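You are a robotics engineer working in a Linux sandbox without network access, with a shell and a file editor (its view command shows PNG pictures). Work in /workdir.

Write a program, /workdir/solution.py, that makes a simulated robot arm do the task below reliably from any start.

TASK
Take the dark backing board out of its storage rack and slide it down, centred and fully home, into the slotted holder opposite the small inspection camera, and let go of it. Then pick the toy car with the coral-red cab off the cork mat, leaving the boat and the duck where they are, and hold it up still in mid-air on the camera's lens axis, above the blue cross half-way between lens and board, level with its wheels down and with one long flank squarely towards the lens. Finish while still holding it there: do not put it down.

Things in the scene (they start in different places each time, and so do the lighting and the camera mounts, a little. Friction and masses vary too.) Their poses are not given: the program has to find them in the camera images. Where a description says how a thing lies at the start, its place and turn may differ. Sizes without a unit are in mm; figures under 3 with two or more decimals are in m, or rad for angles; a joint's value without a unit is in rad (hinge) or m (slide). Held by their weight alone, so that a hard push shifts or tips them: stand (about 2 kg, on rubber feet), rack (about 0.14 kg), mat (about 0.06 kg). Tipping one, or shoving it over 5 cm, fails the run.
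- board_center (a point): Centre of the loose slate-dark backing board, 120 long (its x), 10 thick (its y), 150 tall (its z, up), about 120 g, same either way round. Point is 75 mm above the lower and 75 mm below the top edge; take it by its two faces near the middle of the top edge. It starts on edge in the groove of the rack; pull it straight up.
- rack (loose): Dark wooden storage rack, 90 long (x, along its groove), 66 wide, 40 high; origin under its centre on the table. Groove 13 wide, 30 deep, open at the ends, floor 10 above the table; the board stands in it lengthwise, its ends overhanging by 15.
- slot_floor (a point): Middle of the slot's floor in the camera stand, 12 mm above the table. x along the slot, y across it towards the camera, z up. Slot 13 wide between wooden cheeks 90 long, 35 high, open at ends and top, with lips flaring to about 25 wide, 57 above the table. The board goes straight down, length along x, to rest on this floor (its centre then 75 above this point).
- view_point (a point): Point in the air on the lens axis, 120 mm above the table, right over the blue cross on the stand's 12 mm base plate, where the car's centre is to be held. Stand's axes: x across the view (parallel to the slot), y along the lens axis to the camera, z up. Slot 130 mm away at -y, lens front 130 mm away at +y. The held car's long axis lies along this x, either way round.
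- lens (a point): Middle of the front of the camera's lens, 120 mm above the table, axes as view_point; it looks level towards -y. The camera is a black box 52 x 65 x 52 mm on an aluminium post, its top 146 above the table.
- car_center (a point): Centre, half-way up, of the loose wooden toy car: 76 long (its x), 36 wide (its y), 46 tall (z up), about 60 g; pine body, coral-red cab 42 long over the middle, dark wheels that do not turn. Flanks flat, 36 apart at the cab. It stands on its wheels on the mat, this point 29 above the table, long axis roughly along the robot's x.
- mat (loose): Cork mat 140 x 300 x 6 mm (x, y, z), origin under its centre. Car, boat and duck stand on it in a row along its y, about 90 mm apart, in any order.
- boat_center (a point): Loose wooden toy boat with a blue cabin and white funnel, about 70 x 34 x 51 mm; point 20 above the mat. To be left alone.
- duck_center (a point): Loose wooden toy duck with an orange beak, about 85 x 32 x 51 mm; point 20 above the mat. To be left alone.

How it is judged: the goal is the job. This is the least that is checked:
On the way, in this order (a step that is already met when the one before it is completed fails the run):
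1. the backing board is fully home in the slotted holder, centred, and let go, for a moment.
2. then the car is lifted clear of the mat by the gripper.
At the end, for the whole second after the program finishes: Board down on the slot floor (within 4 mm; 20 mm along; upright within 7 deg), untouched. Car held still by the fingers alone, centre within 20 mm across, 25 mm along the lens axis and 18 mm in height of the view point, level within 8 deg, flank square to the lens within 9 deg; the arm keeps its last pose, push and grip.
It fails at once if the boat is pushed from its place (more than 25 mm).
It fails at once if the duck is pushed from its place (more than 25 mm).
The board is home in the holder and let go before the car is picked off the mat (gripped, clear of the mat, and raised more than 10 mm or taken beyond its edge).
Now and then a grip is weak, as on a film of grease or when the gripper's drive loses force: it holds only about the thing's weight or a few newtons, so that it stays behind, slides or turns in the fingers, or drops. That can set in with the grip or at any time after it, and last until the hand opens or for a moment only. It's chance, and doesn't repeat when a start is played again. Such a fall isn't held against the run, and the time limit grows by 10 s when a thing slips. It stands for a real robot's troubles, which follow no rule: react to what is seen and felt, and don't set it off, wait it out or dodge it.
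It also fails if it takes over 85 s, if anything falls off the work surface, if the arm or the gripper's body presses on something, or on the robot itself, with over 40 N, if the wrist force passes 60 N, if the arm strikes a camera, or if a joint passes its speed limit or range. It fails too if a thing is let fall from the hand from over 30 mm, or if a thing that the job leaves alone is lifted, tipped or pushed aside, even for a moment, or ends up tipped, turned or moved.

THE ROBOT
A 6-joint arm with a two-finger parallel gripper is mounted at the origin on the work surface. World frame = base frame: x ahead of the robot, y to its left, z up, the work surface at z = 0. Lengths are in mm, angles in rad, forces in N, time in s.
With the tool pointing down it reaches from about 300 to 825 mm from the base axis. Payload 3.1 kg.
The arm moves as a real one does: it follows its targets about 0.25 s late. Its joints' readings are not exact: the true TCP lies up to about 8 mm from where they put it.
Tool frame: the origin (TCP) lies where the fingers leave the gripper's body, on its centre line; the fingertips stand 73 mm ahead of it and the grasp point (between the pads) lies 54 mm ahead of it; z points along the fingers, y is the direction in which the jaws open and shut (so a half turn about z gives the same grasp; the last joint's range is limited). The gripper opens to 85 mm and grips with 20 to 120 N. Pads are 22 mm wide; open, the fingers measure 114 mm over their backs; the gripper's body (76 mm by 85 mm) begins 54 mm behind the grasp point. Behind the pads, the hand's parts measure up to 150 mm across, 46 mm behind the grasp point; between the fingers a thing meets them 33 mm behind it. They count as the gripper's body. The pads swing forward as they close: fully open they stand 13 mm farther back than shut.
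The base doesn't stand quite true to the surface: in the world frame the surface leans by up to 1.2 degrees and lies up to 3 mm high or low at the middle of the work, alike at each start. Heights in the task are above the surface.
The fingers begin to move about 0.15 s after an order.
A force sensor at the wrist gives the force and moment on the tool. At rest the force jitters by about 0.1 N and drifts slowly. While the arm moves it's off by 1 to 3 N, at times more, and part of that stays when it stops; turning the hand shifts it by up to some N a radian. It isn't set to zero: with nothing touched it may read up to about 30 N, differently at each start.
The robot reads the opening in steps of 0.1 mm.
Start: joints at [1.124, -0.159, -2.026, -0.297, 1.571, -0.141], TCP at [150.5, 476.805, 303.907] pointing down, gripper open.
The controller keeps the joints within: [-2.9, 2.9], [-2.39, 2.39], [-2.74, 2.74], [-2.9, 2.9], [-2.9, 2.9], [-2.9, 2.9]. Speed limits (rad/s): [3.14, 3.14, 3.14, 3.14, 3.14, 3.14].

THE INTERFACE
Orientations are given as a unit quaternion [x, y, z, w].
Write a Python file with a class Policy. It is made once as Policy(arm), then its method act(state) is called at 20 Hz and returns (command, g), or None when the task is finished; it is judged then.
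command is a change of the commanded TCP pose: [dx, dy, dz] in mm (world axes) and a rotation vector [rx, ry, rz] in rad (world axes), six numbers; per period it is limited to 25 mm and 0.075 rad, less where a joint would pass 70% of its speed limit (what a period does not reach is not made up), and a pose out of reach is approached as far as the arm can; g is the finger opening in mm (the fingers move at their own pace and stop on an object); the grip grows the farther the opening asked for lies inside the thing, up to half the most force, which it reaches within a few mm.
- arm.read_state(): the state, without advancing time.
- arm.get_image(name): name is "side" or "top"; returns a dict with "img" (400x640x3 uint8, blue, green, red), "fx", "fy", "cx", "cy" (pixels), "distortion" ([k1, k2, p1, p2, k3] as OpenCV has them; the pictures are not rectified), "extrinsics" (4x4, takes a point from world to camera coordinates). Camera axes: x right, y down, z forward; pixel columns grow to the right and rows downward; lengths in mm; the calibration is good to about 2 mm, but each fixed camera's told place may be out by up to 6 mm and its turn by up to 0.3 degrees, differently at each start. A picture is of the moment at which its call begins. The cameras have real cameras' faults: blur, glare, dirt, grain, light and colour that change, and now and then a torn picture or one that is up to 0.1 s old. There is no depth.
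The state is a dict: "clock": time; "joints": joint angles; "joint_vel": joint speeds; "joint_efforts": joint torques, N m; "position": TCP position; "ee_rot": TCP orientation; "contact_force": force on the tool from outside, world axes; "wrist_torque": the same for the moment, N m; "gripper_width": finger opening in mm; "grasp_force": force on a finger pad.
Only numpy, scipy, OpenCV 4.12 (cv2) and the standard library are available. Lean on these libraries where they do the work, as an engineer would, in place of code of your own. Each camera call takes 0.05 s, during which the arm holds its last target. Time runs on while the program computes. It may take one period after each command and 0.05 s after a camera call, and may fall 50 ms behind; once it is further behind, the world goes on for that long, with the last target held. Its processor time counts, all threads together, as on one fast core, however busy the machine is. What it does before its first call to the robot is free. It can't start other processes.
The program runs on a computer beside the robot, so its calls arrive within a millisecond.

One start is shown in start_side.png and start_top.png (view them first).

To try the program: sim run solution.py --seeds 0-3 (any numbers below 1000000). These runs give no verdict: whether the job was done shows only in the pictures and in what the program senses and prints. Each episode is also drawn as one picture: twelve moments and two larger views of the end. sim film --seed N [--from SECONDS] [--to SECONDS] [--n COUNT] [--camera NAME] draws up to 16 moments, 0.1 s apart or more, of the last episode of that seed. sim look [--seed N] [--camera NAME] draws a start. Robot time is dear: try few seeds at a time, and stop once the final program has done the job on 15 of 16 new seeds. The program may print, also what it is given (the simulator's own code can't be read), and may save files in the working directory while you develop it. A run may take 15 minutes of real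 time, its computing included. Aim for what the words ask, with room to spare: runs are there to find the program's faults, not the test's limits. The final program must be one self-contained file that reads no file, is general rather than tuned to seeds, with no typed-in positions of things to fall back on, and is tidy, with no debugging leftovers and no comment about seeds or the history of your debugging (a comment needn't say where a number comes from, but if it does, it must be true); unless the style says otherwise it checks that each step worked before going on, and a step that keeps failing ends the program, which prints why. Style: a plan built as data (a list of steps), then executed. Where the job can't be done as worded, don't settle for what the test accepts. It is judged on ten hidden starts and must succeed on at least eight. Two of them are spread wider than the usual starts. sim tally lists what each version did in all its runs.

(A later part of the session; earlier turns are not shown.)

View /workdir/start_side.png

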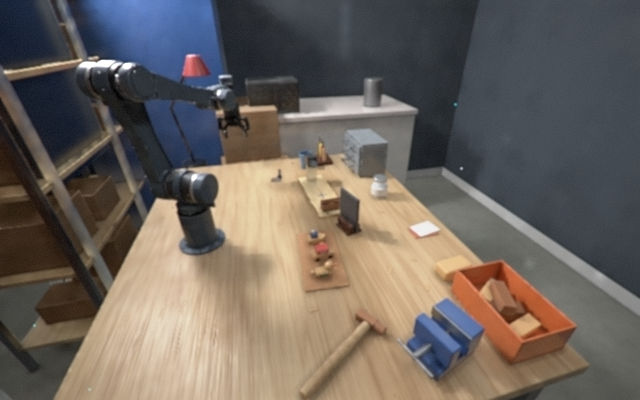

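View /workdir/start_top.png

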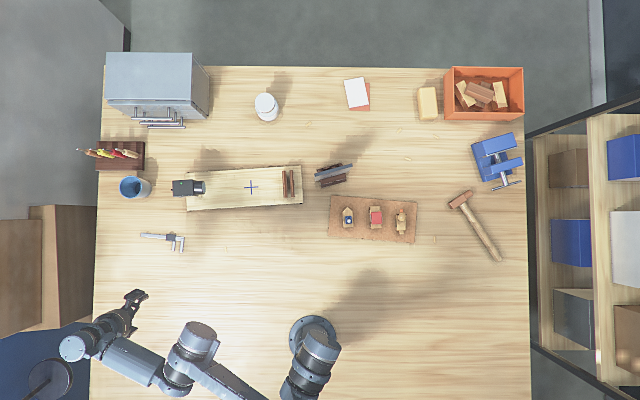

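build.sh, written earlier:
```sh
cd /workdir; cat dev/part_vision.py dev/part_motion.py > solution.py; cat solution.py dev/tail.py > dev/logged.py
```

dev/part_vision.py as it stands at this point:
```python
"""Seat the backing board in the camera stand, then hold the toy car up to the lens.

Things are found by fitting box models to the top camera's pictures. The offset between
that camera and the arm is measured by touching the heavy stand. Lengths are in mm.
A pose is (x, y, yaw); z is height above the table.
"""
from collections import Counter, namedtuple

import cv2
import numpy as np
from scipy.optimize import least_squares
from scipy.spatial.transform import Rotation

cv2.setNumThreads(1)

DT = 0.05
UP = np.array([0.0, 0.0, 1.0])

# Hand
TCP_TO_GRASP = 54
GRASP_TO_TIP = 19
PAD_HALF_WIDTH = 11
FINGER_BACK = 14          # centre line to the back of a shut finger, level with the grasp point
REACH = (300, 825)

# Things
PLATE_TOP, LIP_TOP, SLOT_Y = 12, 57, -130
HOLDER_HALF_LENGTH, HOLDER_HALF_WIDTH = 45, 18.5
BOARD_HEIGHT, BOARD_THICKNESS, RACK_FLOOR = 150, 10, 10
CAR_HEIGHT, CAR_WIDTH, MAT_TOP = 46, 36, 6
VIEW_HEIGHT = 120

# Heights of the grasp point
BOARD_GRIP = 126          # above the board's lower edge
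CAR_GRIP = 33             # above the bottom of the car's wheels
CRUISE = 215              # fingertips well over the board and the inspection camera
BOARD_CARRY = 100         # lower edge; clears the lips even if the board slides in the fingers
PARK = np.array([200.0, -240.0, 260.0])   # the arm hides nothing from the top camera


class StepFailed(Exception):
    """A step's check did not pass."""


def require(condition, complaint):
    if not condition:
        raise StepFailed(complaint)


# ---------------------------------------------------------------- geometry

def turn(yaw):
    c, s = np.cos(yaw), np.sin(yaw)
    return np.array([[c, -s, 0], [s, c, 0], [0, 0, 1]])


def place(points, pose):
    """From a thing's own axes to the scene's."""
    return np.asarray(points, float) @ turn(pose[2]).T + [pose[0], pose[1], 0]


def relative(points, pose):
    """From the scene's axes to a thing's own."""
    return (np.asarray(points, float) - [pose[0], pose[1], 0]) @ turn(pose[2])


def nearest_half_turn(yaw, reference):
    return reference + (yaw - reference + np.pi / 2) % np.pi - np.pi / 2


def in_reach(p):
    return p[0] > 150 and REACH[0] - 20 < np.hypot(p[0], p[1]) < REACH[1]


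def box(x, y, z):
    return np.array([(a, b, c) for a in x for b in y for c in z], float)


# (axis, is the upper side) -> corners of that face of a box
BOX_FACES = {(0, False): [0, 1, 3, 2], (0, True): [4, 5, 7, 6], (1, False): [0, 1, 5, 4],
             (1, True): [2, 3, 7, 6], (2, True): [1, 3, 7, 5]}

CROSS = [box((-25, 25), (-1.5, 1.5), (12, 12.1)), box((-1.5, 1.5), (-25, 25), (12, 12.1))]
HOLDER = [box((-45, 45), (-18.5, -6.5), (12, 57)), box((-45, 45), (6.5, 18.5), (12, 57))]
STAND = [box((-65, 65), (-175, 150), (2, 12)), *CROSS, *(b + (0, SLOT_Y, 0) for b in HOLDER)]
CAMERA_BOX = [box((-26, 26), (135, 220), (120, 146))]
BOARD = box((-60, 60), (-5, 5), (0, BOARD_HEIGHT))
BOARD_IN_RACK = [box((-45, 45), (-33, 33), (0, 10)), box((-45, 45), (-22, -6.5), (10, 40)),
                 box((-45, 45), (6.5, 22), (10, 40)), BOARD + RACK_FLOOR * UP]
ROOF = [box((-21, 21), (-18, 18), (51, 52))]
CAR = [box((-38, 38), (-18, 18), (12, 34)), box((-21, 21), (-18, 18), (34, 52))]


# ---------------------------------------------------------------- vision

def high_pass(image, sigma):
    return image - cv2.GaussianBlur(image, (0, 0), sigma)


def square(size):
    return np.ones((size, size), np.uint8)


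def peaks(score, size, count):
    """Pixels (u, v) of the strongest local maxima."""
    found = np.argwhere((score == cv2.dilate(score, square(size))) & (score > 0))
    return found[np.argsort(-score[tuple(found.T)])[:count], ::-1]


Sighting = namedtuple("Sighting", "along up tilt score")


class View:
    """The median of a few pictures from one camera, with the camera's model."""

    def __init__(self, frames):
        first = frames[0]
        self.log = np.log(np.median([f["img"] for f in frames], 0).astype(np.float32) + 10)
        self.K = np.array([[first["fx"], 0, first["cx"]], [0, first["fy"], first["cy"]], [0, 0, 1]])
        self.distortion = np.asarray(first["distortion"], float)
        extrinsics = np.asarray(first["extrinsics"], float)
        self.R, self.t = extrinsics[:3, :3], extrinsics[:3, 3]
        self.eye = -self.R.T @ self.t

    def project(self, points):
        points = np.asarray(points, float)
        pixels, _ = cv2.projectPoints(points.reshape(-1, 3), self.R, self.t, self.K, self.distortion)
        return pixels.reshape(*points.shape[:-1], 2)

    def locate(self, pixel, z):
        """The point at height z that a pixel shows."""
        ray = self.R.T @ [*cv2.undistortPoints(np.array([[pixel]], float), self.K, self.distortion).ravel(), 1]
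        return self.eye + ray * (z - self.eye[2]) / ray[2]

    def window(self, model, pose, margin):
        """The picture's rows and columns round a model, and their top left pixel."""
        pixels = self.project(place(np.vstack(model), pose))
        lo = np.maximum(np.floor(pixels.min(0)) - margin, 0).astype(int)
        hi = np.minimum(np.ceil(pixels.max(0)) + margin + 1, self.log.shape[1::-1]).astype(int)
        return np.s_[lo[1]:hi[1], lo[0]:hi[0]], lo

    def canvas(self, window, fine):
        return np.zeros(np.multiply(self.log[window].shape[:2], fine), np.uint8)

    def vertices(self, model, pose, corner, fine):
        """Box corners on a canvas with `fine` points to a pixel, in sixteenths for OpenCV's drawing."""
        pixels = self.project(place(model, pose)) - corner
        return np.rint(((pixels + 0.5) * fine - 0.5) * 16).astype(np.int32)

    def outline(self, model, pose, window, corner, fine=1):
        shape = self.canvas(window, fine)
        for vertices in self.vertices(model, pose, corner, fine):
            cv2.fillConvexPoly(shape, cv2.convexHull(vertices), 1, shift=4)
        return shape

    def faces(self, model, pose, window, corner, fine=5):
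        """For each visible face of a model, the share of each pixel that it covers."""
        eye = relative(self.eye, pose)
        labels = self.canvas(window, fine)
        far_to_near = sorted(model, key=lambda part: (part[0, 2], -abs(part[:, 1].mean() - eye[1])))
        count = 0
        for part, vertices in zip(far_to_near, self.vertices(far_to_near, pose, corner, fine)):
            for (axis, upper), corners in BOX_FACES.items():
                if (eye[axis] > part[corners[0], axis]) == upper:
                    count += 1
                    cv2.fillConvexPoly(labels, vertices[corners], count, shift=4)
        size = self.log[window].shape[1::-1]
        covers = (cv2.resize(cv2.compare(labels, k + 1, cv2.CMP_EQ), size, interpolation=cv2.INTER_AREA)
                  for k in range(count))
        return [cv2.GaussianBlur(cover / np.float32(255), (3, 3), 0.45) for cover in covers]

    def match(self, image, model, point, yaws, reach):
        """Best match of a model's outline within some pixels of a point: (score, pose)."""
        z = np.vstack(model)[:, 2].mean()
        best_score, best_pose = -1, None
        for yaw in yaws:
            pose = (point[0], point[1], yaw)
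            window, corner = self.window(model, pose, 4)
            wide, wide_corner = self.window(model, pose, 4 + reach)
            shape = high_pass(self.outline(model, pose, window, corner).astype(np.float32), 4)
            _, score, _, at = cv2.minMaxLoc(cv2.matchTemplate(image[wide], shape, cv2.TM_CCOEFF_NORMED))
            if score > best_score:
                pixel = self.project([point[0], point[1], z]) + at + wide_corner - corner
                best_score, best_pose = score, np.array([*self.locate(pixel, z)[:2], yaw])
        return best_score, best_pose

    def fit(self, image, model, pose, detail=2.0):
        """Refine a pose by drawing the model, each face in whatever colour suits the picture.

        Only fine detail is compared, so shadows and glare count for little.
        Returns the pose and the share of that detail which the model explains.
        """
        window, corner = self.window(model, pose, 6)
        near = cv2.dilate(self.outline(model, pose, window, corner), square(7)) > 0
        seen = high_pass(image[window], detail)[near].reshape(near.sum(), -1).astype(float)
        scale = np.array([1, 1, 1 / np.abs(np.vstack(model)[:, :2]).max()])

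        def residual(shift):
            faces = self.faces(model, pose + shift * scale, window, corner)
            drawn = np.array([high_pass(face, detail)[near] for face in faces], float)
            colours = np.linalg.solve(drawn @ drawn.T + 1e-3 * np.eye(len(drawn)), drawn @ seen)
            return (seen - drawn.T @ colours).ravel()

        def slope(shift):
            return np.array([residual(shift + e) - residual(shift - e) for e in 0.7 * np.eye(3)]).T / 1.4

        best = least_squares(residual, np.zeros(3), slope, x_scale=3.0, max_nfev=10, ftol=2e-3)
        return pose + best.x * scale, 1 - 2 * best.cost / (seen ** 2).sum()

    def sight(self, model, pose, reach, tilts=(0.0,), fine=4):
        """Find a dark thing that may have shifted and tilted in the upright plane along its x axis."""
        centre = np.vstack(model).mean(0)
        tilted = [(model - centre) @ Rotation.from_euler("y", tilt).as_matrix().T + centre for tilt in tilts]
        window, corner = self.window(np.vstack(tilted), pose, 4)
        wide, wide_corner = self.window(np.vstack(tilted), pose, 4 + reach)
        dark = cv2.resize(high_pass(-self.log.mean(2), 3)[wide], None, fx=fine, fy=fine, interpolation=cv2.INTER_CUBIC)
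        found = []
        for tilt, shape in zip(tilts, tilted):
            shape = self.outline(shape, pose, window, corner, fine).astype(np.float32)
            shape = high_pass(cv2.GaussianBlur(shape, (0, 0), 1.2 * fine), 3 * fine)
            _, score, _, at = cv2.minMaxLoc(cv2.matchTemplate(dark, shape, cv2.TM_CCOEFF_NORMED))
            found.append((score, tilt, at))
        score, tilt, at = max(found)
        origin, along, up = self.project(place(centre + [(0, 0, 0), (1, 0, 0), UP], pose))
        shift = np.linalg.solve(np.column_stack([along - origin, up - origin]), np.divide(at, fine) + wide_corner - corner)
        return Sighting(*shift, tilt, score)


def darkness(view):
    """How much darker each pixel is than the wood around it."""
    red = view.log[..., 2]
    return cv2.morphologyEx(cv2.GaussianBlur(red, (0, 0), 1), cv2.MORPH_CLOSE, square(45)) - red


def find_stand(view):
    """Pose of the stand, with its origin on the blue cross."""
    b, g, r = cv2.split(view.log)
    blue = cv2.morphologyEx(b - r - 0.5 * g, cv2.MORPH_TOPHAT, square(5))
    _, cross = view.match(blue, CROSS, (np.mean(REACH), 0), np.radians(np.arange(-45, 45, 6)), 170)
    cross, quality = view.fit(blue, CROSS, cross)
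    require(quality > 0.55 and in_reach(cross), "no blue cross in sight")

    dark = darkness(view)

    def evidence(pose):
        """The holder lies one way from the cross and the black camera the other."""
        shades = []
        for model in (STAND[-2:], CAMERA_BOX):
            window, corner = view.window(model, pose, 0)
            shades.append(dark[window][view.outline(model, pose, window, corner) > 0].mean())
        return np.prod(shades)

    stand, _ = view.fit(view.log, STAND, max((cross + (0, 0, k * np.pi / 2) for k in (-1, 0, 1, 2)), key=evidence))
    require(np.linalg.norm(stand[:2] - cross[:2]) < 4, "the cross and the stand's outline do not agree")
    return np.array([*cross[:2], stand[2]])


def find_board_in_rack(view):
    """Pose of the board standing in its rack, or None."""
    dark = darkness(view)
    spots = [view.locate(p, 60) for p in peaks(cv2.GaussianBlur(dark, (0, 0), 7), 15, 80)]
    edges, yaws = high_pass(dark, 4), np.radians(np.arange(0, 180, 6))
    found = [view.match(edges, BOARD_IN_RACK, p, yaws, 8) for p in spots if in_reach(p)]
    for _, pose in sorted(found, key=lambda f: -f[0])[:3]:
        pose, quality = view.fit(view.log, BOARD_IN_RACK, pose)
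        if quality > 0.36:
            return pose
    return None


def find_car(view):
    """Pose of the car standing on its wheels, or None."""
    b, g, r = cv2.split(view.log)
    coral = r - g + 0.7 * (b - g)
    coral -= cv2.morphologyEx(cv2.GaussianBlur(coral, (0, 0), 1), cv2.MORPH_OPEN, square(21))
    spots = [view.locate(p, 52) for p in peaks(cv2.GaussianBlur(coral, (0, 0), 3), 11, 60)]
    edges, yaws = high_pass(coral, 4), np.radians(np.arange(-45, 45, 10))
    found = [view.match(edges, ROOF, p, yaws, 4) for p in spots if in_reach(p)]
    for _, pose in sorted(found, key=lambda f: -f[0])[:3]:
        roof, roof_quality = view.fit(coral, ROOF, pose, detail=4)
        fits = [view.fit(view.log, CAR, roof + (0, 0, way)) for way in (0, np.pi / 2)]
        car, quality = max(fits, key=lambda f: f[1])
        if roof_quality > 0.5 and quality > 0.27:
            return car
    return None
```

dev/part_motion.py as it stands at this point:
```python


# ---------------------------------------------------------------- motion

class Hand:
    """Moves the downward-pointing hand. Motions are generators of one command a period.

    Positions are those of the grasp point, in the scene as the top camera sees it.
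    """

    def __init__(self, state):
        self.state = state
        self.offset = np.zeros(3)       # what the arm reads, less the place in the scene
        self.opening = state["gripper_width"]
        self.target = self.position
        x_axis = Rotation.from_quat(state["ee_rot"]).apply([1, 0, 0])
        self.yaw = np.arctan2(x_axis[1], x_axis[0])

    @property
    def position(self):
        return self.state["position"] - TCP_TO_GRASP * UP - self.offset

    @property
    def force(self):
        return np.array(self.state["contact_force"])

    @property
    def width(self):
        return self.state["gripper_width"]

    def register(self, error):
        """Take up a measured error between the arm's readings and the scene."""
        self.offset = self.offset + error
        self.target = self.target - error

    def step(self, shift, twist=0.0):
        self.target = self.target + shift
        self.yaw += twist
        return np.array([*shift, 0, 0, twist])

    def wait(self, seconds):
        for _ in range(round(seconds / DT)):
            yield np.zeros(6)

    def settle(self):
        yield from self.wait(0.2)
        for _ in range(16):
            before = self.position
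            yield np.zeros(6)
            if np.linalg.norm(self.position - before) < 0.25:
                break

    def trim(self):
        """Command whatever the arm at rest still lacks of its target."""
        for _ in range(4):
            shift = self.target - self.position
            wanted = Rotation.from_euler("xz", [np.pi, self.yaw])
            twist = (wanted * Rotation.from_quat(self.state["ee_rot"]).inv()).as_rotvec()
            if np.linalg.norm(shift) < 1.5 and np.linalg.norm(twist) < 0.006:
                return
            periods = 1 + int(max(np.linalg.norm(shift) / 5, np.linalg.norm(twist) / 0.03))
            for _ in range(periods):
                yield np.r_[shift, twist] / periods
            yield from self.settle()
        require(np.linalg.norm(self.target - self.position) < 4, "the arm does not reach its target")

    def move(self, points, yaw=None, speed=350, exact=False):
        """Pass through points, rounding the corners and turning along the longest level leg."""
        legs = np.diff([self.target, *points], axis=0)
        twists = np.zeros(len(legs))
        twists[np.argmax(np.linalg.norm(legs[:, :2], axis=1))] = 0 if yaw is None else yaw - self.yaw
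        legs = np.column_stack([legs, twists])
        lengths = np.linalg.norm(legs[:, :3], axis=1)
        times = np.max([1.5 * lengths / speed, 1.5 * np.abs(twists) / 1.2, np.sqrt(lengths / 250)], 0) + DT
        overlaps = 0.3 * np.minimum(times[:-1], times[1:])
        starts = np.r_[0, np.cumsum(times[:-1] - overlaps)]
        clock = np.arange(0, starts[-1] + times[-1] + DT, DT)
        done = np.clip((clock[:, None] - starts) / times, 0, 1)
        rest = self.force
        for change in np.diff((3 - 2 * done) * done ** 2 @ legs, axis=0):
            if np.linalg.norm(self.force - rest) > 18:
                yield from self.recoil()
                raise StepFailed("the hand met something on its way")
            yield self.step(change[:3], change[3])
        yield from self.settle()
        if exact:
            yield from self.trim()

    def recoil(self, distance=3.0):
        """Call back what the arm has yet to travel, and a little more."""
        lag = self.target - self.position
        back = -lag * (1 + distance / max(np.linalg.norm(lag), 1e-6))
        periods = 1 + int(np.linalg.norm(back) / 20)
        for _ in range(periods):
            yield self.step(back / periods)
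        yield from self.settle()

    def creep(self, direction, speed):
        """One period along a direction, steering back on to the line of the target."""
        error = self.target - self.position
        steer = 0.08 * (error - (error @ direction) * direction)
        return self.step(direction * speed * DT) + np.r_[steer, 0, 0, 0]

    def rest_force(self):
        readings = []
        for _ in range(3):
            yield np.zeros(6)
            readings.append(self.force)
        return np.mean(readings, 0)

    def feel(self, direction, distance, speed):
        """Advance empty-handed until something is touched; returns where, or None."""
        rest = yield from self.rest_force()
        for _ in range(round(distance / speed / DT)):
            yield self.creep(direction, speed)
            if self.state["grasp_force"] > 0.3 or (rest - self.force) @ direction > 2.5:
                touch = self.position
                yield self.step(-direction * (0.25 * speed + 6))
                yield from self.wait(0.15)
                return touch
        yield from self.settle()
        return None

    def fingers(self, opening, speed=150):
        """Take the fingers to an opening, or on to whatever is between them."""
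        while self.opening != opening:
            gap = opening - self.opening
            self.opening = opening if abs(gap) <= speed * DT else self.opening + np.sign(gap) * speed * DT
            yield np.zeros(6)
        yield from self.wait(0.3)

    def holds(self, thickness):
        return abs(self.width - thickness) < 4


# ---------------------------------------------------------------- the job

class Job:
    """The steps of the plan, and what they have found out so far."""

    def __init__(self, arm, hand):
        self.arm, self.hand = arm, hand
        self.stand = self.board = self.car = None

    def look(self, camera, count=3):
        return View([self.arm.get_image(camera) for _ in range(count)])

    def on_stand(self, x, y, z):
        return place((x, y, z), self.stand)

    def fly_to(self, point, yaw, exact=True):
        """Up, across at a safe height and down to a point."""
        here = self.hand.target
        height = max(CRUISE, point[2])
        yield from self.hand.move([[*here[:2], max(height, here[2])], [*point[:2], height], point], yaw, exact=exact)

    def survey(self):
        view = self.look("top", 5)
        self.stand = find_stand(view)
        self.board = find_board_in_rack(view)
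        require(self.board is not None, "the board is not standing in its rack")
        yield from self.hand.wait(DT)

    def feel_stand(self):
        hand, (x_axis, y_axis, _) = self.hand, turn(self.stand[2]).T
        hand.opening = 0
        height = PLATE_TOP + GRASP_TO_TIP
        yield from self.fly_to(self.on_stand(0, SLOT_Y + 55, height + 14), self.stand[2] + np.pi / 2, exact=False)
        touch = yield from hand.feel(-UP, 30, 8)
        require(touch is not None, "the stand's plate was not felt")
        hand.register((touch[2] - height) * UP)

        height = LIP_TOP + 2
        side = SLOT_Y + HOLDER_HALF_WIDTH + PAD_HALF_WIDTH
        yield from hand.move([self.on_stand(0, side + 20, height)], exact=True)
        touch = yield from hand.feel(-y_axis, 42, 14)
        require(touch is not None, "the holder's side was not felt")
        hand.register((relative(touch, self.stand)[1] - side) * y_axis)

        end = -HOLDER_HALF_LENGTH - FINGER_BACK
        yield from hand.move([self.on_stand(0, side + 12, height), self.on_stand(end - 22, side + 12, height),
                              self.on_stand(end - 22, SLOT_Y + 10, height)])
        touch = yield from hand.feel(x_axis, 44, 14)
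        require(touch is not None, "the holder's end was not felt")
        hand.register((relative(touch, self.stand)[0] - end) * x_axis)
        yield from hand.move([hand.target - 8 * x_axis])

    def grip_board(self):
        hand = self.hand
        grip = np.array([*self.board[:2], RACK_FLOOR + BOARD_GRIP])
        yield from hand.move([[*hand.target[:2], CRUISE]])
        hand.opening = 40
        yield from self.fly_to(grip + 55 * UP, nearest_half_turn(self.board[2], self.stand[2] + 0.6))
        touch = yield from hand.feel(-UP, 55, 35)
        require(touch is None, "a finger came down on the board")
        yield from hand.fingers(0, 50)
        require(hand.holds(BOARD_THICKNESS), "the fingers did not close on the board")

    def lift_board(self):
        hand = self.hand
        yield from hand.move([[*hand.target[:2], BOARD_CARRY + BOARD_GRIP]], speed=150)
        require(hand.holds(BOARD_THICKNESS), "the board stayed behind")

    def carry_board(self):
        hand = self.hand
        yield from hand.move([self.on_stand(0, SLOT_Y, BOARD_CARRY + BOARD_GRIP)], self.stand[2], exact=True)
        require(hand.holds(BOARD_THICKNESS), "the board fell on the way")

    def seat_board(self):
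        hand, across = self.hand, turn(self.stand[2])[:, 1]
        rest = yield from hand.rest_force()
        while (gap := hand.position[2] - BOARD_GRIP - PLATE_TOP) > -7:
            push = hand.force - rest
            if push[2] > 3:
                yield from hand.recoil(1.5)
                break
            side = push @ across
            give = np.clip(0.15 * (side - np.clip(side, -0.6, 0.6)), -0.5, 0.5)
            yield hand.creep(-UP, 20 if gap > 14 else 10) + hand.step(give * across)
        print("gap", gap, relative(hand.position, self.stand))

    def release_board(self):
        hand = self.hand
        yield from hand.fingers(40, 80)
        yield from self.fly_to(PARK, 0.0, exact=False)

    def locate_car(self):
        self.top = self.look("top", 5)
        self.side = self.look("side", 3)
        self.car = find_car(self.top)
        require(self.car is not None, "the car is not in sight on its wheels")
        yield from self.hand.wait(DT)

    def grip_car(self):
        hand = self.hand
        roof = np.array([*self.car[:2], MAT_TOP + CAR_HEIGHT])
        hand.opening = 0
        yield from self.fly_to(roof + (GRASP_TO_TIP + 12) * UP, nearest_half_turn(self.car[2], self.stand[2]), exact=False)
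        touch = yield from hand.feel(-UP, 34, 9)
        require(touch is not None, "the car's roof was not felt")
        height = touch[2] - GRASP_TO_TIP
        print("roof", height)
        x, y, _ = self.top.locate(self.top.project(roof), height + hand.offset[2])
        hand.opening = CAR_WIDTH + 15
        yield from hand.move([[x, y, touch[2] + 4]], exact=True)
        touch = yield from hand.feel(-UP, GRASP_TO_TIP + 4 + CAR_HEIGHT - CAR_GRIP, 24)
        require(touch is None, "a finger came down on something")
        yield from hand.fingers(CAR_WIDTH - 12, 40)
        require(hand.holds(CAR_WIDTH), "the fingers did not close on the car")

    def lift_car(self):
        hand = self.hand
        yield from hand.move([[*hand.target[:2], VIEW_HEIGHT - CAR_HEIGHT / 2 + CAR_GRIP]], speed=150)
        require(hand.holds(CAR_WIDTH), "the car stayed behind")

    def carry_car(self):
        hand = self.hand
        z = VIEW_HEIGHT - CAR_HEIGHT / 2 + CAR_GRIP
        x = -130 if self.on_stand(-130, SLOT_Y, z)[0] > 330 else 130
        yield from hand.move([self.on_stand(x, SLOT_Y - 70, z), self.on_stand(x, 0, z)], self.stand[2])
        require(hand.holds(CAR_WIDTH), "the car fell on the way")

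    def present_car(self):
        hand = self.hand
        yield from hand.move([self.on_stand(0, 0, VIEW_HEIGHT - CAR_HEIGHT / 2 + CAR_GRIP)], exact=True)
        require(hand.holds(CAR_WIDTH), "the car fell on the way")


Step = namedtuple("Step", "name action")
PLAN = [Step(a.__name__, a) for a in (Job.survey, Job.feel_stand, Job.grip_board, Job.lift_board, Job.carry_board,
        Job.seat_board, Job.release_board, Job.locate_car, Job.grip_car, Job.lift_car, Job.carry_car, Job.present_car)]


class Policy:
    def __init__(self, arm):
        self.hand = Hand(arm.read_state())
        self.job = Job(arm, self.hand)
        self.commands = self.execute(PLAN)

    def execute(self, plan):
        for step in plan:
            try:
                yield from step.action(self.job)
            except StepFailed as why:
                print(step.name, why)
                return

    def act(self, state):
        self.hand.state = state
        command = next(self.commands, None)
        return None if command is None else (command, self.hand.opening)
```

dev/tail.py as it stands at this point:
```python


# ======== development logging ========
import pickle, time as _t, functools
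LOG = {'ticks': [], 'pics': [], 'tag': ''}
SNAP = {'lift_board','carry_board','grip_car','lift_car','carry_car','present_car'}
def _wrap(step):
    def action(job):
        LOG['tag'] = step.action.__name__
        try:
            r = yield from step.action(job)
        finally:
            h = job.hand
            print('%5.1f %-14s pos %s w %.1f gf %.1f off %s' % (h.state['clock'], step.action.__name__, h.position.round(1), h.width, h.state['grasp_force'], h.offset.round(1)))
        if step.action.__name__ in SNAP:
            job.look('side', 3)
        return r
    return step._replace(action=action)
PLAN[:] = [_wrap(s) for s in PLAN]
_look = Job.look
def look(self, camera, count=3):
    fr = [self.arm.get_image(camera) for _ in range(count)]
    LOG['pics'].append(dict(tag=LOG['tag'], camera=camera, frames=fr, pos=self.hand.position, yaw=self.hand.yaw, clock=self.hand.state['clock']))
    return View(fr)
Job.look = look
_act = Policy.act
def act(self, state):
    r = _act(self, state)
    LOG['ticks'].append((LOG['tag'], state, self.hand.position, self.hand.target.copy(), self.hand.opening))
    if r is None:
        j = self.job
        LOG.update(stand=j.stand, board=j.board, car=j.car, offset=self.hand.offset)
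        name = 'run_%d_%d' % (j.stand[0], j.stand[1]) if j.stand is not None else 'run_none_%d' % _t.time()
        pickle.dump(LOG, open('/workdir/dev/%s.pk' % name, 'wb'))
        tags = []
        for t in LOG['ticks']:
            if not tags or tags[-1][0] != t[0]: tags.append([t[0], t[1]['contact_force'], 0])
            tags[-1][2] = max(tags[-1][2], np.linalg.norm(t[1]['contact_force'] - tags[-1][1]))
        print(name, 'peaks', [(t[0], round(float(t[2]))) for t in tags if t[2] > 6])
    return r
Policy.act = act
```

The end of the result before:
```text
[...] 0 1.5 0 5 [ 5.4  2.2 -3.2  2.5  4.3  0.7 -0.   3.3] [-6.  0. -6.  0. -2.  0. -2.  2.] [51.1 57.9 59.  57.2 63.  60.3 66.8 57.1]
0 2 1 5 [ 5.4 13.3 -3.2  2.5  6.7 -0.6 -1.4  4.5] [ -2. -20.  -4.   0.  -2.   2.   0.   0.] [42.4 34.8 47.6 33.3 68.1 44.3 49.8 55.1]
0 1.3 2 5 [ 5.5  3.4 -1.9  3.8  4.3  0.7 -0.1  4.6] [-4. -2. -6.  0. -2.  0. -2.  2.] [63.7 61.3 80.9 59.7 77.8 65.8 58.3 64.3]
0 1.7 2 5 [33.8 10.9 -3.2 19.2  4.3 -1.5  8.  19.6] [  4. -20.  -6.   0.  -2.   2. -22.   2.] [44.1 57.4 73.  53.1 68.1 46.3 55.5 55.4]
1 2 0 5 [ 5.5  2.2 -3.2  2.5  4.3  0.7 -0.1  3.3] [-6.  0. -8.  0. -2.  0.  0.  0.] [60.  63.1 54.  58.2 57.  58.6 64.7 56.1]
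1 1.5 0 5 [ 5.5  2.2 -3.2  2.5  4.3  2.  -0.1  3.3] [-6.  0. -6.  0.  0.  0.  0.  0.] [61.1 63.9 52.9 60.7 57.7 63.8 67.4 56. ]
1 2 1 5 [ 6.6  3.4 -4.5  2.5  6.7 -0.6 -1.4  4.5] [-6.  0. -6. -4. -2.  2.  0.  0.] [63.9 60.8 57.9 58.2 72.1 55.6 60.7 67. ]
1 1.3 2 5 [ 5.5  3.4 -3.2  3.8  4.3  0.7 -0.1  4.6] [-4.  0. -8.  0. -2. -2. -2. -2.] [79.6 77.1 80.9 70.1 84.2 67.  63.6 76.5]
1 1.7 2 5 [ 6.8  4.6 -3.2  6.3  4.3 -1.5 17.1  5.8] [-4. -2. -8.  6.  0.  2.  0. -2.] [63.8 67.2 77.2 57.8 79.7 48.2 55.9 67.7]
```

```bash
cd /workdir/dev; python3 - <<'E'
s=open('part_vision.py').read()
s=s.replace('''    def sight(self, model, pose, reach, tilts=(0.0,), fine=4):
        """Find a dark thing that may have shifted and tilted in the upright plane along its x axis."""
        centre = np.vstack(model).mean(0)
''','''    def sight(self, model, pose, reach, most_tilt=0, detail=3.0, fine=4):
        """Find a dark thing that may have shifted and tilted in the upright plane along its x axis.

        The search covers `reach` pixels and `most_tilt` degrees each way.
        """
        centre = np.vstack(model).mean(0)
        tilts = range(-most_tilt, most_tilt + 1, 2)
''').replace('''        tilted = [(model - centre) @ Rotation.from_euler("y", tilt).as_matrix().T + centre for tilt in tilts]
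        window, corner = self.window(np.vstack(tilted), pose, 4)
        wide, wide_corner = self.window(np.vstack(tilted), pose, 4 + reach)
        dark = cv2.resize(high_pass(-self.log.mean(2), 3)[wide], None, fx=fine, fy=fine, interpolation=cv2.INTER_CUBIC)
''','''        tilted = [(model - centre) @ Rotation.from_euler("y", t, degrees=True).as_matrix().T + centre for t in tilts]
        window, corner = self.window(np.vstack(tilted), pose, 3)
        wide, wide_corner = self.window(np.vstack(tilted), pose, 3 + reach)
        dark = high_pass(-np.exp(self.log.mean(2)), detail)[wide]
        dark = cv2.resize(dark, None, fx=fine, fy=fine, interpolation=cv2.INTER_CUBIC)
''').replace('(0, 0), 1.2 * fine), 3 * fine)','(0, 0), 0.4 * detail * fine), detail * fine)').replace('''        shift = np.linalg.solve(np.column_stack([along - origin, up - origin]), np.divide(at, fine) + wide_corner - corner)
        return Sighting(*shift, tilt, score)
''','''        pixels = np.divide(at, fine) + wide_corner - corner
        return Sighting(*np.linalg.solve(np.column_stack([along - origin, up - origin]), pixels), tilt, score)
''')
s=s.replace('''(34, 52))]
''','''(34, 52))]
NEAR_WHEELS = [box((x - 5, x + 5), (-19, -17), (9, 19)) for x in (-23, 23)]   # their dark middles
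''')
s=s.replace('''def require(''','''class Dropped(StepFailed):
    """The thing in the hand is no longer there."""


def require(''')
s=s.replace('''Things are found by fitting box models to the top camera's pictures. The offset between
that camera and the arm is measured by touching the heavy stand. Lengths are in mm.
A pose is (x, y, yaw); z is height above the table.
''','''Things are found by fitting box models to the top camera's pictures. The offset between
that camera and the arm is measured by touching the heavy stand. The side camera checks
how the board and the car hang in the fingers, and that the board is home. The job is the
list PLAN near the end of the file.

Lengths are in mm. A pose is (x, y, yaw); z is height above the table.
''')
s=s.replace('''FINGER_BACK = 14          # centre line to the back of a shut finger, level with the grasp point
REACH = (300, 825)
''','''FINGER_BACK = 14          # centre line to the back of a shut finger, level with the grasp point
REACH = (300, 825)
FIRM_GRIP, FEEBLE_GRIP = 35, 15   # pad forces, N
''')
s=s.replace('''# Heights of the grasp point
BOARD_GRIP = 126          # above the board's lower edge
CAR_GRIP = 33             # above the bottom of the car's wheels
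CRUISE = 215              # fingertips well over the board and the inspection camera
BOARD_CARRY = 100         # lower edge; clears the lips even if the board slides in the fingers
PARK = np.array([200.0, -240.0, 260.0])   # the arm hides nothing from the top camera
''','''# Places of the grasp point
BOARD_GRIP = 126          # above the board's lower edge
CAR_GRIP = 33             # above the bottom of the car's wheels
CRUISE = 215              # fingertips well over the board and the inspection camera
BOARD_CARRY = 226         # the board clears the lips even if it slides in the fingers
CAR_CARRY = VIEW_HEIGHT - CAR_HEIGHT / 2 + CAR_GRIP
LANE = 130                # from the lens axis; the car passes the seated board here
PARK = np.array([200.0, -240.0, 260.0])   # the arm hides nothing from the cameras

MOST_FAILURES = 3         # of any one step
''')
open('part_vision.py','w').write(s)
E
cat > part_motion.py <<'E'


# ---------------------------------------------------------------- motion

class Hand:
    """Moves the downward-pointing hand. Motions are generators of one command a period.

    Positions are those of the grasp point, in the scene as the top camera sees it.
    """

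    def __init__(self, state):
        self.state = state
        self.offset = np.zeros(3)       # what the arm reads, less the place in the scene
        self.opening = state["gripper_width"]
        self.load = None                # thickness of the thing held
        self.target = self.position
        x_axis = Rotation.from_quat(state["ee_rot"]).apply([1, 0, 0])
        self.yaw = np.arctan2(x_axis[1], x_axis[0])

    @property
    def position(self):
        return self.state["position"] - TCP_TO_GRASP * UP - self.offset

    @property
    def force(self):
        return np.array(self.state["contact_force"])

    @property
    def pad_force(self):
        return self.state["grasp_force"]

    @property
    def width(self):
        return self.state["gripper_width"]

    def register(self, error):
        """Take up a measured error between the arm's readings and the scene."""
        self.offset = self.offset + error
        self.target = self.target - error

    def check_load(self):
        if self.load and self.width < self.load / 2:
            self.load = None
            raise Dropped("it slipped out of the fingers")

    def step(self, shift, twist=0.0):
        self.check_load()
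        self.target = self.target + shift
        self.yaw += twist
        return np.array([*shift, 0, 0, twist])

    def wait(self, seconds):
        for _ in range(round(seconds / DT)):
            yield self.step(np.zeros(3))

    def settle(self):
        yield from self.wait(0.2)
        for _ in range(16):
            before = self.position
            yield from self.wait(DT)
            if np.linalg.norm(self.position - before) < 0.25:
                break

    def trim(self):
        """Command whatever the arm at rest still lacks of its target."""
        for attempt in range(4):
            shift = self.target - self.position
            wanted = Rotation.from_euler("xz", [np.pi, self.yaw])
            twist = (wanted * Rotation.from_quat(self.state["ee_rot"]).inv()).as_rotvec()
            size = max(np.linalg.norm(shift * (1, 1, 0.6)) / 1.5, np.linalg.norm(twist) / 0.007)
            if size < 1 + attempt / 2:
                return
            periods = 1 + int(size / 4)
            for _ in range(periods):
                yield np.r_[shift, twist] * (1 if size > 3 else 0.7) / periods
            yield from self.settle()
        require(np.linalg.norm(self.target - self.position) < 5, "the arm does not reach its target")

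    def move(self, points, yaw=None, speed=400, exact=False):
        """Pass through points, rounding the corners and turning along the longest level leg."""
        legs = np.diff([self.target, *points], axis=0)
        twists = np.zeros(len(legs))
        twists[np.argmax(np.linalg.norm(legs[:, :2], axis=1))] = 0 if yaw is None else yaw - self.yaw
        lengths = np.linalg.norm(legs, axis=1)
        times = np.max([1.5 * lengths / speed, 1.5 * np.abs(twists) / 1.3, np.sqrt(lengths / 250)], 0) + DT
        overlaps = 0.3 * np.minimum(times[:-1], times[1:])
        starts = np.r_[0, np.cumsum(times[:-1] - overlaps)]
        clock = np.arange(0, starts[-1] + times[-1] + DT, DT)
        done = np.clip((clock[:, None] - starts) / times, 0, 1)
        rest = self.force
        for change in np.diff((3 - 2 * done) * done ** 2 @ np.column_stack([legs, twists]), axis=0):
            if np.linalg.norm(self.force - rest) > 22:
                yield from self.recoil(3)
                raise StepFailed("the hand met something on its way")
            yield self.step(change[:3], change[3])
        yield from self.settle()
        if exact:
            yield from self.trim()

    def above(self, z):
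        return np.array([*self.target[:2], z])

    def fly_to(self, point, yaw):
        """Up, across at a safe height and down to a point."""
        yield from self.move([self.above(max(CRUISE, self.target[2])), [*point[:2], max(CRUISE, point[2])], point], yaw)

    def recoil(self, distance):
        """Call back what the arm has yet to travel, and a little more."""
        lag = self.target - self.position
        back = -lag * (1 + distance / max(np.linalg.norm(lag), 1e-6))
        periods = 1 + int(np.linalg.norm(back) / 20)
        for _ in range(periods):
            yield self.step(back / periods)
        yield from self.settle()

    def creep(self, direction, speed):
        """One period along a direction, steering back on to the line of the target."""
        error = self.target - self.position
        steer = 0.08 * (error - (error @ direction) * direction)
        return self.step(direction * speed * DT) + np.r_[steer, 0, 0, 0]

    def rest_force(self):
        readings = []
        for _ in range(3):
            yield from self.wait(DT)
            readings.append(self.force)
        return np.mean(readings, 0)

    def feel(self, direction, distance, speed):
        """Advance until the fingers, or the thing they hold, touch something. Returns where, or None."""
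        rest = yield from self.rest_force()
        periods = round(distance / speed / DT)
        for period in range(periods + 8):
            yield self.creep(direction, distance / periods / DT if period < periods else 0)
            if (rest - self.force) @ direction > 4 or (not self.load and self.pad_force > 0.3):
                touch = self.position
                yield self.step(-direction * (0.25 * speed + 6))
                yield from self.wait(0.15)
                return touch
        return None

    def fingers(self, opening, speed):
        """Take the fingers to an opening, or on to whatever is between them."""
        for self.opening in np.linspace(self.opening, opening, 2 + int(abs(opening - self.opening) / speed / DT)):
            yield from self.wait(DT)
        yield from self.wait(0.25)

    def release(self, opening):
        self.load = None
        yield from self.fingers(opening, 80)

    def straddle(self, start, depth, speed):
        """Lower the open fingers round a thing, trying a little to each side if one lands on it."""
        jaw_axis = turn(self.yaw)[:, 1]
        for aside in (0, 7, -7):
            yield from self.move([self.above(start[2]), start + aside * jaw_axis], exact=True)
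            if (yield from self.feel(-UP, depth, speed)) is None:
                return
        raise StepFailed("a finger keeps coming down on something")

    def grip(self, thickness):
        """Close on a thing, and once more if the first grip is not firm."""
        opening = self.opening
        for _ in range(2):
            yield from self.fingers(max(thickness - 12, 0), 45)
            if abs(self.width - thickness) < 4 and self.pad_force > FIRM_GRIP:
                self.load = thickness
                return
            yield from self.release(opening)
        raise StepFailed("the fingers get no firm grip")


# ---------------------------------------------------------------- the job

class Job:
    """The steps of the plan, and what they have found out so far."""

    def __init__(self, arm, hand):
        self.arm, self.hand = arm, hand
        self.top = None                 # the latest clear view from above
        self.stand = self.slot = self.board = self.car = None
        self.board_floor = RACK_FLOOR
        self.holder_sighting = Sighting(0, 0, 0, 0)   # shows the side camera's own error
        self.board_hang = BOARD_GRIP    # from the grasp point down to the board's lower edge
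        self.slot_aims = [0, 6, -6]     # across the slot, in the order of trying
        self.car_regripped = False

    def look(self, camera, count):
        return View([self.arm.get_image(camera) for _ in range(count)])

    def sight(self, view, model, pose, **search):
        """A sighting by the side camera, with that camera's own error taken out."""
        seen, error = view.sight(model, pose, **search), self.holder_sighting
        return seen._replace(along=seen.along - error.along, up=seen.up - error.up)

    def sight_board_in_slot(self):
        seen = self.sight(self.look("side", 3), [BOARD + PLATE_TOP * UP], self.slot, reach=12, most_tilt=8)
        return seen if seen.score > 0.5 else None

    def on_stand(self, x, y, z):
        return place((x, y, z), self.stand)

    def park(self):
        yield from self.hand.fly_to(PARK, 0.0)

    def survey(self):
        """A fresh view from above, with the arm out of the way."""
        if in_reach(self.hand.target) and self.hand.target[0] > PARK[0] + 1:
            yield from self.park()
        self.top = self.look("top", 5)
        yield from self.hand.wait(DT)

    # -- the stand

    def find_stand(self):
        yield from self.survey()
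        self.stand = find_stand(self.top)
        self.slot = np.array([*self.on_stand(0, SLOT_Y, 0)[:2], self.stand[2]])

    def feel_stand(self):
        """Touch the plate, the holder's side and the holder's end with shut fingers."""
        hand, (x_axis, y_axis, _) = self.hand, turn(self.stand[2]).T
        hand.opening = 0
        height = PLATE_TOP + GRASP_TO_TIP
        yield from hand.fly_to(self.on_stand(0, SLOT_Y + 58, height + 14), self.stand[2] + np.pi / 2)
        touch = yield from hand.feel(-UP, 30, 9)
        require(touch is not None, "the plate was not felt")
        hand.register((touch[2] - height) * UP)

        height = LIP_TOP + 2
        side = SLOT_Y + HOLDER_HALF_WIDTH + PAD_HALF_WIDTH
        yield from hand.move([self.on_stand(0, side + 22, height)], exact=True)
        touch = yield from hand.feel(-y_axis, 46, 15)
        require(touch is not None, "the holder's side was not felt")
        hand.register((relative(touch, self.stand)[1] - side) * y_axis)

        end = -HOLDER_HALF_LENGTH - FINGER_BACK
        corners = [(0, side + 14), (end - 24, side + 14), (end - 24, SLOT_Y + 10)]
        yield from hand.move([self.on_stand(x, y, height) for x, y in corners])
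        touch = yield from hand.feel(x_axis, 48, 15)
        require(touch is not None, "the holder's end was not felt")
        hand.register((relative(touch, self.stand)[0] - end) * x_axis)
        yield from hand.move([hand.target - 8 * x_axis, hand.above(CRUISE) - 8 * x_axis])

    # -- the board

    def find_board(self):
        yield from self.survey()
        self.board, self.board_floor = find_board_in_rack(self.top), RACK_FLOOR
        if self.board is None:
            seen = self.sight_board_in_slot()
            require(seen, "the board stands neither in the rack nor in the slot; lying flat it is too wide to grip")
            self.board = np.array([*place((seen.along, 0, 0), self.slot)[:2], self.slot[2]])
            self.board_floor = PLATE_TOP

    def grip_board(self):
        hand, depth = self.hand, 54
        start = np.array([*self.board[:2], self.board_floor + BOARD_GRIP + depth])
        hand.opening = BOARD_THICKNESS + 30
        yield from hand.fly_to(start, nearest_half_turn(self.board[2], 0.6))
        yield from hand.straddle(start, depth, 35)
        yield from hand.grip(BOARD_THICKNESS)

    def carry_board(self):
        hand = self.hand
        yield from hand.move([hand.above(BOARD_CARRY), self.on_stand(0, SLOT_Y, BOARD_CARRY)], self.slot[2])

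    def line_up_board(self):
        """See how the board hangs over the holder, and centre it."""
        hand = self.hand
        yield from hand.move([hand.above(BOARD_CARRY)], exact=True)
        view, here = self.look("side", 3), hand.position
        self.holder_sighting = view.sight(HOLDER, self.slot, reach=6)
        seen = self.sight(view, [BOARD + (here[2] - BOARD_GRIP) * UP], self.slot, reach=12, most_tilt=12)
        hand.check_load()
        require(min(seen.score, self.holder_sighting.score) > 0.35, "the board and the holder are not both in sight")
        self.board_hang = BOARD_GRIP - seen.up
        aim = place((relative(here, self.slot)[0] - seen.along, self.slot_aims[0], 0), self.slot)
        yield from hand.move([aim + (LIP_TOP + 16 + self.board_hang) * UP], exact=True)

    def seat_board(self):
        """Lower the board until it meets the floor, giving way to the cheeks."""
        hand, across = self.hand, turn(self.slot[2])[:, 1]
        rest = yield from hand.rest_force()
        # A weak grip lets the board ride up in the fingers, so the floor may never be felt.
        while (gap := hand.position[2] - self.board_hang - PLATE_TOP) > -6:
            push = hand.force - rest
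            if push[2] > 3.5 or hand.position[2] - hand.target[2] > 12:
                yield from hand.recoil(2.5)
                break
            side = push @ across
            give = np.clip(0.15 * (side - np.clip(side, -0.6, 0.6)), -0.5, 0.5)
            yield hand.creep(-UP, 20 if gap > 12 else 11) + hand.step(give * across)
        if gap > 30:
            self.slot_aims.append(self.slot_aims.pop(0))
            raise StepFailed("the board came down on the holder's lips")

    def let_go_of_board(self):
        yield from self.hand.release(BOARD_THICKNESS + 30)
        yield from self.park()

    def check_board(self):
        yield from self.hand.wait(DT)
        seen = self.sight_board_in_slot()
        require(seen, "the board is not in the slot")
        require(abs(seen.along) < 9 and seen.up < 6 and abs(seen.tilt) <= 4,
                f"the board is {seen.along:.0f} mm off centre, {seen.up:.0f} mm high and tilted by {seen.tilt} degrees")

    # -- the car

    def find_car(self):
        yield from self.survey()
        self.car = find_car(self.top)
        require(self.car is not None, "the car is nowhere to be seen standing on its wheels")
        x, y, _ = relative([*self.car[:2], 0], self.stand)
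        require(abs(x) > 115 or (abs(y - SLOT_Y) > 75 and abs(y - 175) > 120),
                "the car is too near the board or the inspection camera for the hand")

    def grip_car(self):
        """Feel the roof for the car's height, as the table leans, then take the car by its flanks."""
        hand = self.hand
        x, y, _ = relative([*self.car[:2], 0], self.stand)
        ground = PLATE_TOP if abs(x) < 80 and y > SLOT_Y else MAT_TOP
        hand.opening = 0
        yield from hand.fly_to([*self.car[:2], ground + CAR_HEIGHT + GRASP_TO_TIP + 11],
                               nearest_half_turn(self.car[2], self.stand[2]))
        touch = yield from hand.feel(-UP, 34, 10)
        require(touch is not None, "the car's roof was not felt")
        roof_pixel = self.top.project([*self.car[:2], MAT_TOP + CAR_HEIGHT])
        x, y, _ = self.top.locate(roof_pixel, touch[2] - GRASP_TO_TIP + hand.offset[2])
        hand.opening = CAR_WIDTH + 20
        yield from hand.straddle(np.array([x, y, touch[2] + 4]), GRASP_TO_TIP + 4 + CAR_HEIGHT - CAR_GRIP, 24)
        yield from hand.grip(CAR_WIDTH)

    def carry_car(self):
        """Lift the car and take it round the end of the board, to beside the cross."""
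        hand = self.hand
        x, y, _ = relative(hand.target, self.stand)
        lane = -LANE if self.on_stand(-LANE, SLOT_Y, 0)[0] > REACH[0] + 30 else LANE
        if y > SLOT_Y - 70 and abs(x) > 90:
            lane = np.sign(x) * LANE
        route = [self.on_stand(lane, 0, CAR_CARRY)]
        if y < SLOT_Y:
            route.insert(0, self.on_stand(lane, max(y, SLOT_Y - 70), CAR_CARRY))
        yield from hand.move([hand.above(CAR_CARRY - 20)], speed=200)
        yield from hand.move(route, self.stand[2])

    def check_car(self):
        """Judge by its wheels whether the car has slid or turned; if so, take a fresh grip."""
        hand = self.hand
        view, here = self.look("side", 5), hand.position
        wheels = [wheel + (here[2] - CAR_GRIP) * UP for wheel in NEAR_WHEELS]
        seen = self.sight(view, wheels, (*here[:2], hand.yaw), reach=7, most_tilt=24, detail=2)
        yield from hand.wait(DT)
        # The wheels are small in the picture: after a fresh grip, only a gross reading is believed.
        if self.car_regripped:
            sound = seen.score < 0.42 or (abs(seen.up) < 15 and abs(seen.tilt) < 15)
        else:
            sound = seen.score > 0.42 and abs(seen.up) < 9 and abs(seen.tilt) < 9
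        if not sound or hand.pad_force < FEEBLE_GRIP:
            complaint = (f"the car seems to hang {-seen.up:.0f} mm low and tilted by {seen.tilt} degrees, "
                         f"gripped with {hand.pad_force:.0f} N")
            yield from self.regrip_car()
            raise StepFailed(complaint)

    def regrip_car(self):
        """Stand the car on the cross for a moment and grip it anew."""
        hand, grip = self.hand, PLATE_TOP + CAR_GRIP
        self.car_regripped = True
        yield from hand.move([self.on_stand(0, 0, CAR_CARRY), self.on_stand(0, 0, grip + 40)])
        yield from hand.feel(-UP, 40, 18)
        yield from hand.release(CAR_WIDTH + 20)
        yield from hand.move([hand.above(grip)], speed=50)
        try:
            yield from hand.grip(CAR_WIDTH)
        except StepFailed as why:
            raise Dropped(why) from why

    def present_car(self):
        yield from self.hand.move([self.on_stand(0, 0, CAR_CARRY)], exact=True)
        yield from self.hand.wait(0.2)


# `retry` names the step to go back to when a step fails (itself, if not given), `if_dropped` the
# one to go back to when the hand loses its load. A step marked `once` is not repeated on the way.
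Step = namedtuple("Step", "name action retry if_dropped once", defaults=(None, None, False))

PLAN = [
    Step("find the stand", Job.find_stand),
    Step("find the board", Job.find_board),
    Step("feel the stand", Job.feel_stand, once=True),
    Step("grip the board", Job.grip_board, retry="find the board"),
    Step("carry the board", Job.carry_board, if_dropped="find the board"),
    Step("line the board up", Job.line_up_board, if_dropped="let go of the board"),
    Step("seat the board", Job.seat_board, retry="line the board up", if_dropped="let go of the board"),
    Step("let go of the board", Job.let_go_of_board),
    Step("check the board", Job.check_board, retry="find the board"),
    Step("find the car", Job.find_car),
    Step("grip the car", Job.grip_car, retry="find the car"),
    Step("carry the car", Job.carry_car, if_dropped="find the car"),
    Step("check the car", Job.check_car, retry="carry the car", if_dropped="find the car"),
    Step("present the car", Job.present_car, if_dropped="find the car"),
]


def execute(plan, job):
    """Run the steps in order, going back when one fails and stopping when one keeps failing."""
    names = [step.name for step in plan]
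    failures, done, index = Counter(), set(), 0
    while index < len(plan):
        step = plan[index]
        try:
            if not (step.once and step.name in done):
                yield from step.action(job)
            done.add(step.name)
            index += 1
        except StepFailed as why:
            print(f"{job.hand.state['clock']:.1f} s, {step.name}: {why}")
            failures[step.name] += 1
            if failures[step.name] >= MOST_FAILURES:
                print(f"Stopping: '{step.name}' failed {MOST_FAILURES} times.")
                return
            index = names.index((step.if_dropped if isinstance(why, Dropped) else step.retry) or step.name)
    print("Done: the board is home and the car is held at the view point.")


class Policy:
    def __init__(self, arm):
        self.hand = Hand(arm.read_state())
        self.job = Job(arm, self.hand)
        self.commands = execute(PLAN, self.job)

    def act(self, state):
        self.hand.state = state
        command = next(self.commands, None)
        return None if command is None else (command, self.hand.opening)
E
python3 - <<'E'
s=open('part_motion.py').read()
s=s.replace("if in_reach(self.hand.target) and self.hand.target[0] > PARK[0] + 1:","if self.hand.target[0] > PARK[0] + 1:")
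open('part_motion.py','w').write(s)
s=open('tail.py').read()
s=s.replace("SNAP = {'lift_board','carry_board','grip_car','lift_car','carry_car','present_car'}","SNAP = set()")
s=s.replace("""            print('%5.1f %-14s pos %s w %.1f gf %.1f off %s' % (h.state['clock'], step.action.__name__, h.position.round(1), h.width, h.state['grasp_force'], h.offset.round(1)))""","""            LOG.setdefault('line',[]).append('%s %.1f' % (step.action.__name__, h.state['clock']))
            if step.action.__name__ in ('seat_board','present_car'): print('   ', step.action.__name__, relative(h.position, job.stand).round(1), 'hang %.1f w %.1f gf %.0f' % (job.board_hang, h.width, h.pad_force))""")
s=s.replace("        print(name, 'peaks'","        print(', '.join(LOG['line']))\n        print(name, 'off', self.hand.offset.round(1), 'peaks'")
s+='''
_sight = Job.sight
def sight(self, view, model, pose, **k):
    r = _sight(self, view, model, pose, **k)
    print('    sight %s along %.1f up %.1f tilt %d score %.2f (holder %.2f)' % (LOG['tag'], *r, self.holder_sighting.score))
    return r
Job.sight = sight
'''
open('tail.py','w').write(s)
E
mkdir -p old; mv run_*.pk old; sh build.sh; cd ..; sim run dev/logged.py --seeds 12-17 | grep -v "drawn\|printed"
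```

```text
seed 12: ran (51.58 s, 2.52 s of it while the program computed)
  peaks (forces smoothed over 0.04 s; joint_speed as a share of its limit): {'wrist_N': 15.03, 'joint_speed': 0.42}
        sight line_up_board along 5.7 up -0.4 tilt -2 score 0.55 (holder 0.76)
        seat_board [  -5.3 -126.9  139.5] hang 126.4 w 9.3 gf 60
        sight check_board along 0.0 up -3.6 tilt 2 score 0.72 (holder 0.76)
        sight check_car along 9.7 up -3.7 tilt -2 score 0.59 (holder 0.76)
        present_car [1.000e-01 1.000e-01 1.302e+02] hang 126.4 w 35.2 gf 60
    Done: the board is home and the car is held at the view point.
    find_stand 0.3, find_board 1.1, feel_stand 17.0, grip_board 22.8, carry_board 26.1, line_up_board 27.6, seat_board 31.6, let_go_of_board 34.9, check_board 35.0, find_car 35.4, grip_car 44.3, carry_car 48.3, check_car 48.7, present_car 50.3
    run_457_199 off [-4.1 -0.7 -1.2] peaks [('feel_stand', 15), ('grip_board', 9), ('seat_board', 11), ('let_go_of_board', 13)]
seed 13: ran (51.54 s, 1.89 s of it while the program computed)
  peaks (forces smoothed over 0.04 s; joint_speed as a share of its limit): {'wrist_N': 13.33, 'joint_speed': 0.48}
        sight line_up_board along 4.6 up -2.4 tilt -2 score 0.60 (holder 0.75)
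        seat_board [  -4.1 -129.2  142.2] hang 128.4 w 9.3 gf 60
        sight check_board along 0.2 up -3.4 tilt 0 score 0.80 (holder 0.75)
        sight check_car along 6.6 up 4.9 tilt -2 score 0.56 (holder 0.75)
        present_car [  0.2   0.4 129.8] hang 128.4 w 35.3 gf 59
    Done: the board is home and the car is held at the view point.
    find_stand 0.3, find_board 1.1, feel_stand 16.4, grip_board 22.6, carry_board 25.6, line_up_board 27.1, seat_board 31.0, let_go_of_board 34.3, check_board 34.3, find_car 34.8, grip_car 44.3, carry_car 48.3, check_car 48.6, present_car 50.2
    run_503_147 off [-7.3  0.8 -1.7] peaks [('feel_stand', 14), ('grip_board', 7), ('seat_board', 9), ('let_go_of_board', 11)]
seed 14: ran (63.08 s, 2.48 s of it while the program computed)
  peaks (forces smoothed over 0.04 s; joint_speed as a share of its limit): {'wrist_N': 17.12, 'joint_speed': 0.53}
        sight line_up_board along 5.7 up 0.0 tilt -2 score 0.56 (holder 0.69)
        seat_board [  -4.8 -129.2  142.7] hang 126.0 w 9.3 gf 60
        sight check_board along 2.2 up -2.6 tilt 0 score 0.77 (holder 0.69)
        sight check_car along 5.6 up -2.5 tilt -2 score 0.41 (holder 0.69)
    57.2 s, check the car: the car seems to hang 3 mm low and tilted by -2 degrees, gripped with 60 N
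        sight check_car along 28.3 up 13.0 tilt 14 score 0.36 (holder 0.69)
        present_car [  0.2  -0.2 131.1] hang 126.0 w 35.3 gf 59
    Done: the board is home and the car is held at the view point.
    find_stand 0.3, find_board 1.2, feel_stand 16.9, grip_board 23.2, carry_board 25.9, line_up_board 27.4, seat_board 31.0, let_go_of_board 34.5, check_board 34.6, find_car 35.0, grip_car 45.8, carry_car 49.6, check_car 57.2, carry_car 59.8, check_car 60.2, present_car 61.8
    run_418_268 off [-0.3 -2.8 -0.2] peaks [('feel_stand', 18), ('seat_board', 11), ('let_go_of_board', 14), ('grip_car', 6), ('carry_car', 7)]
seed 15: ran (52.93 s, 2.48 s of it while the program computed)
  peaks (forces smoothed over 0.04 s; joint_speed as a share of its limit): {'wrist_N': 11.85, 'joint_speed': 0.47}
        sight line_up_board along 2.1 up -1.8 tilt -2 score 0.67 (holder 0.80)
        seat_board [  -0.8 -129.8  141.8] hang 127.8 w 9.3 gf 60
        sight check_board along 1.0 up -3.6 tilt 0 score 0.77 (holder 0.80)
        sight check_car along 6.5 up -2.6 tilt -2 score 0.65 (holder 0.80)
        present_car [  1.1  -1.3 130.3] hang 127.8 w 35.2 gf 59
    Done: the board is home and the car is held at the view point.
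    find_stand 0.3, find_board 0.9, feel_stand 16.9, grip_board 23.0, carry_board 26.5, line_up_board 28.0, seat_board 31.9, let_go_of_board 35.5, check_board 35.5, find_car 36.0, grip_car 45.2, carry_car 49.0, check_car 49.4, present_car 51.6
    run_519_256 off [-2.5 -0.6  0.1] peaks [('feel_stand', 12), ('grip_board', 10), ('seat_board', 8), ('let_go_of_board', 9), ('grip_car', 6), ('carry_car', 7)]
seed 16: ran (50.69 s, 2.09 s of it while the program computed)
  peaks (forces smoothed over 0.04 s; joint_speed as a share of its limit): {'wrist_N': 11.76, 'joint_speed': 0.43}
        sight line_up_board along 2.6 up -5.5 tilt -2 score 0.64 (holder 0.73)
        seat_board [  -2.  -128.6  140.4] hang 131.5 w 9.3 gf 60
        sight check_board along 1.8 up -5.9 tilt 0 score 0.77 (holder 0.73)
        sight check_car along 7.9 up -4.3 tilt 0 score 0.63 (holder 0.73)
        present_car [-1.0e-01  1.0e-01  1.3e+02] hang 131.5 w 35.2 gf 60
    Done: the board is home and the car is held at the view point.
    find_stand 0.3, find_board 0.9, feel_stand 16.9, grip_board 22.4, carry_board 25.3, line_up_board 26.8, seat_board 31.1, let_go_of_board 34.2, check_board 34.2, find_car 34.7, grip_car 43.7, carry_car 47.4, check_car 47.8, present_car 49.4
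    run_470_97 off [ 1.3  9.  -2.7] peaks [('feel_stand', 12), ('seat_board', 9), ('let_go_of_board', 11), ('carry_car', 10)]
seed 17: ran (51.05 s, 2.15 s of it while the program computed)
  peaks (forces smoothed over 0.04 s; joint_speed as a share of its limit): {'wrist_N': 13.2, 'joint_speed': 0.47}
        sight line_up_board along 2.5 up -1.3 tilt -2 score 0.76 (holder 0.76)
        seat_board [  -1.8 -127.8  141.9] hang 127.3 w 9.3 gf 60
        sight check_board along 0.8 up -2.0 tilt 0 score 0.80 (holder 0.76)
        sight check_car along 4.2 up -0.3 tilt 0 score 0.62 (holder 0.76)
        present_car [  0.2   0.2 131. ] hang 127.3 w 35.2 gf 59
    Done: the board is home and the car is held at the view point.
    find_stand 0.3, find_board 1.0, feel_stand 17.7, grip_board 23.6, carry_board 26.3, line_up_board 27.8, seat_board 31.6, let_go_of_board 34.7, check_board 34.8, find_car 35.2, grip_car 44.2, carry_car 47.8, check_car 48.1, present_car 49.8
    run_461_105 off [ 4.9 -2.2 -2.7] peaks [('feel_stand', 14), ('seat_board', 10), ('let_go_of_board', 14), ('grip_car', 6), ('carry_car', 7)]
6 run
```

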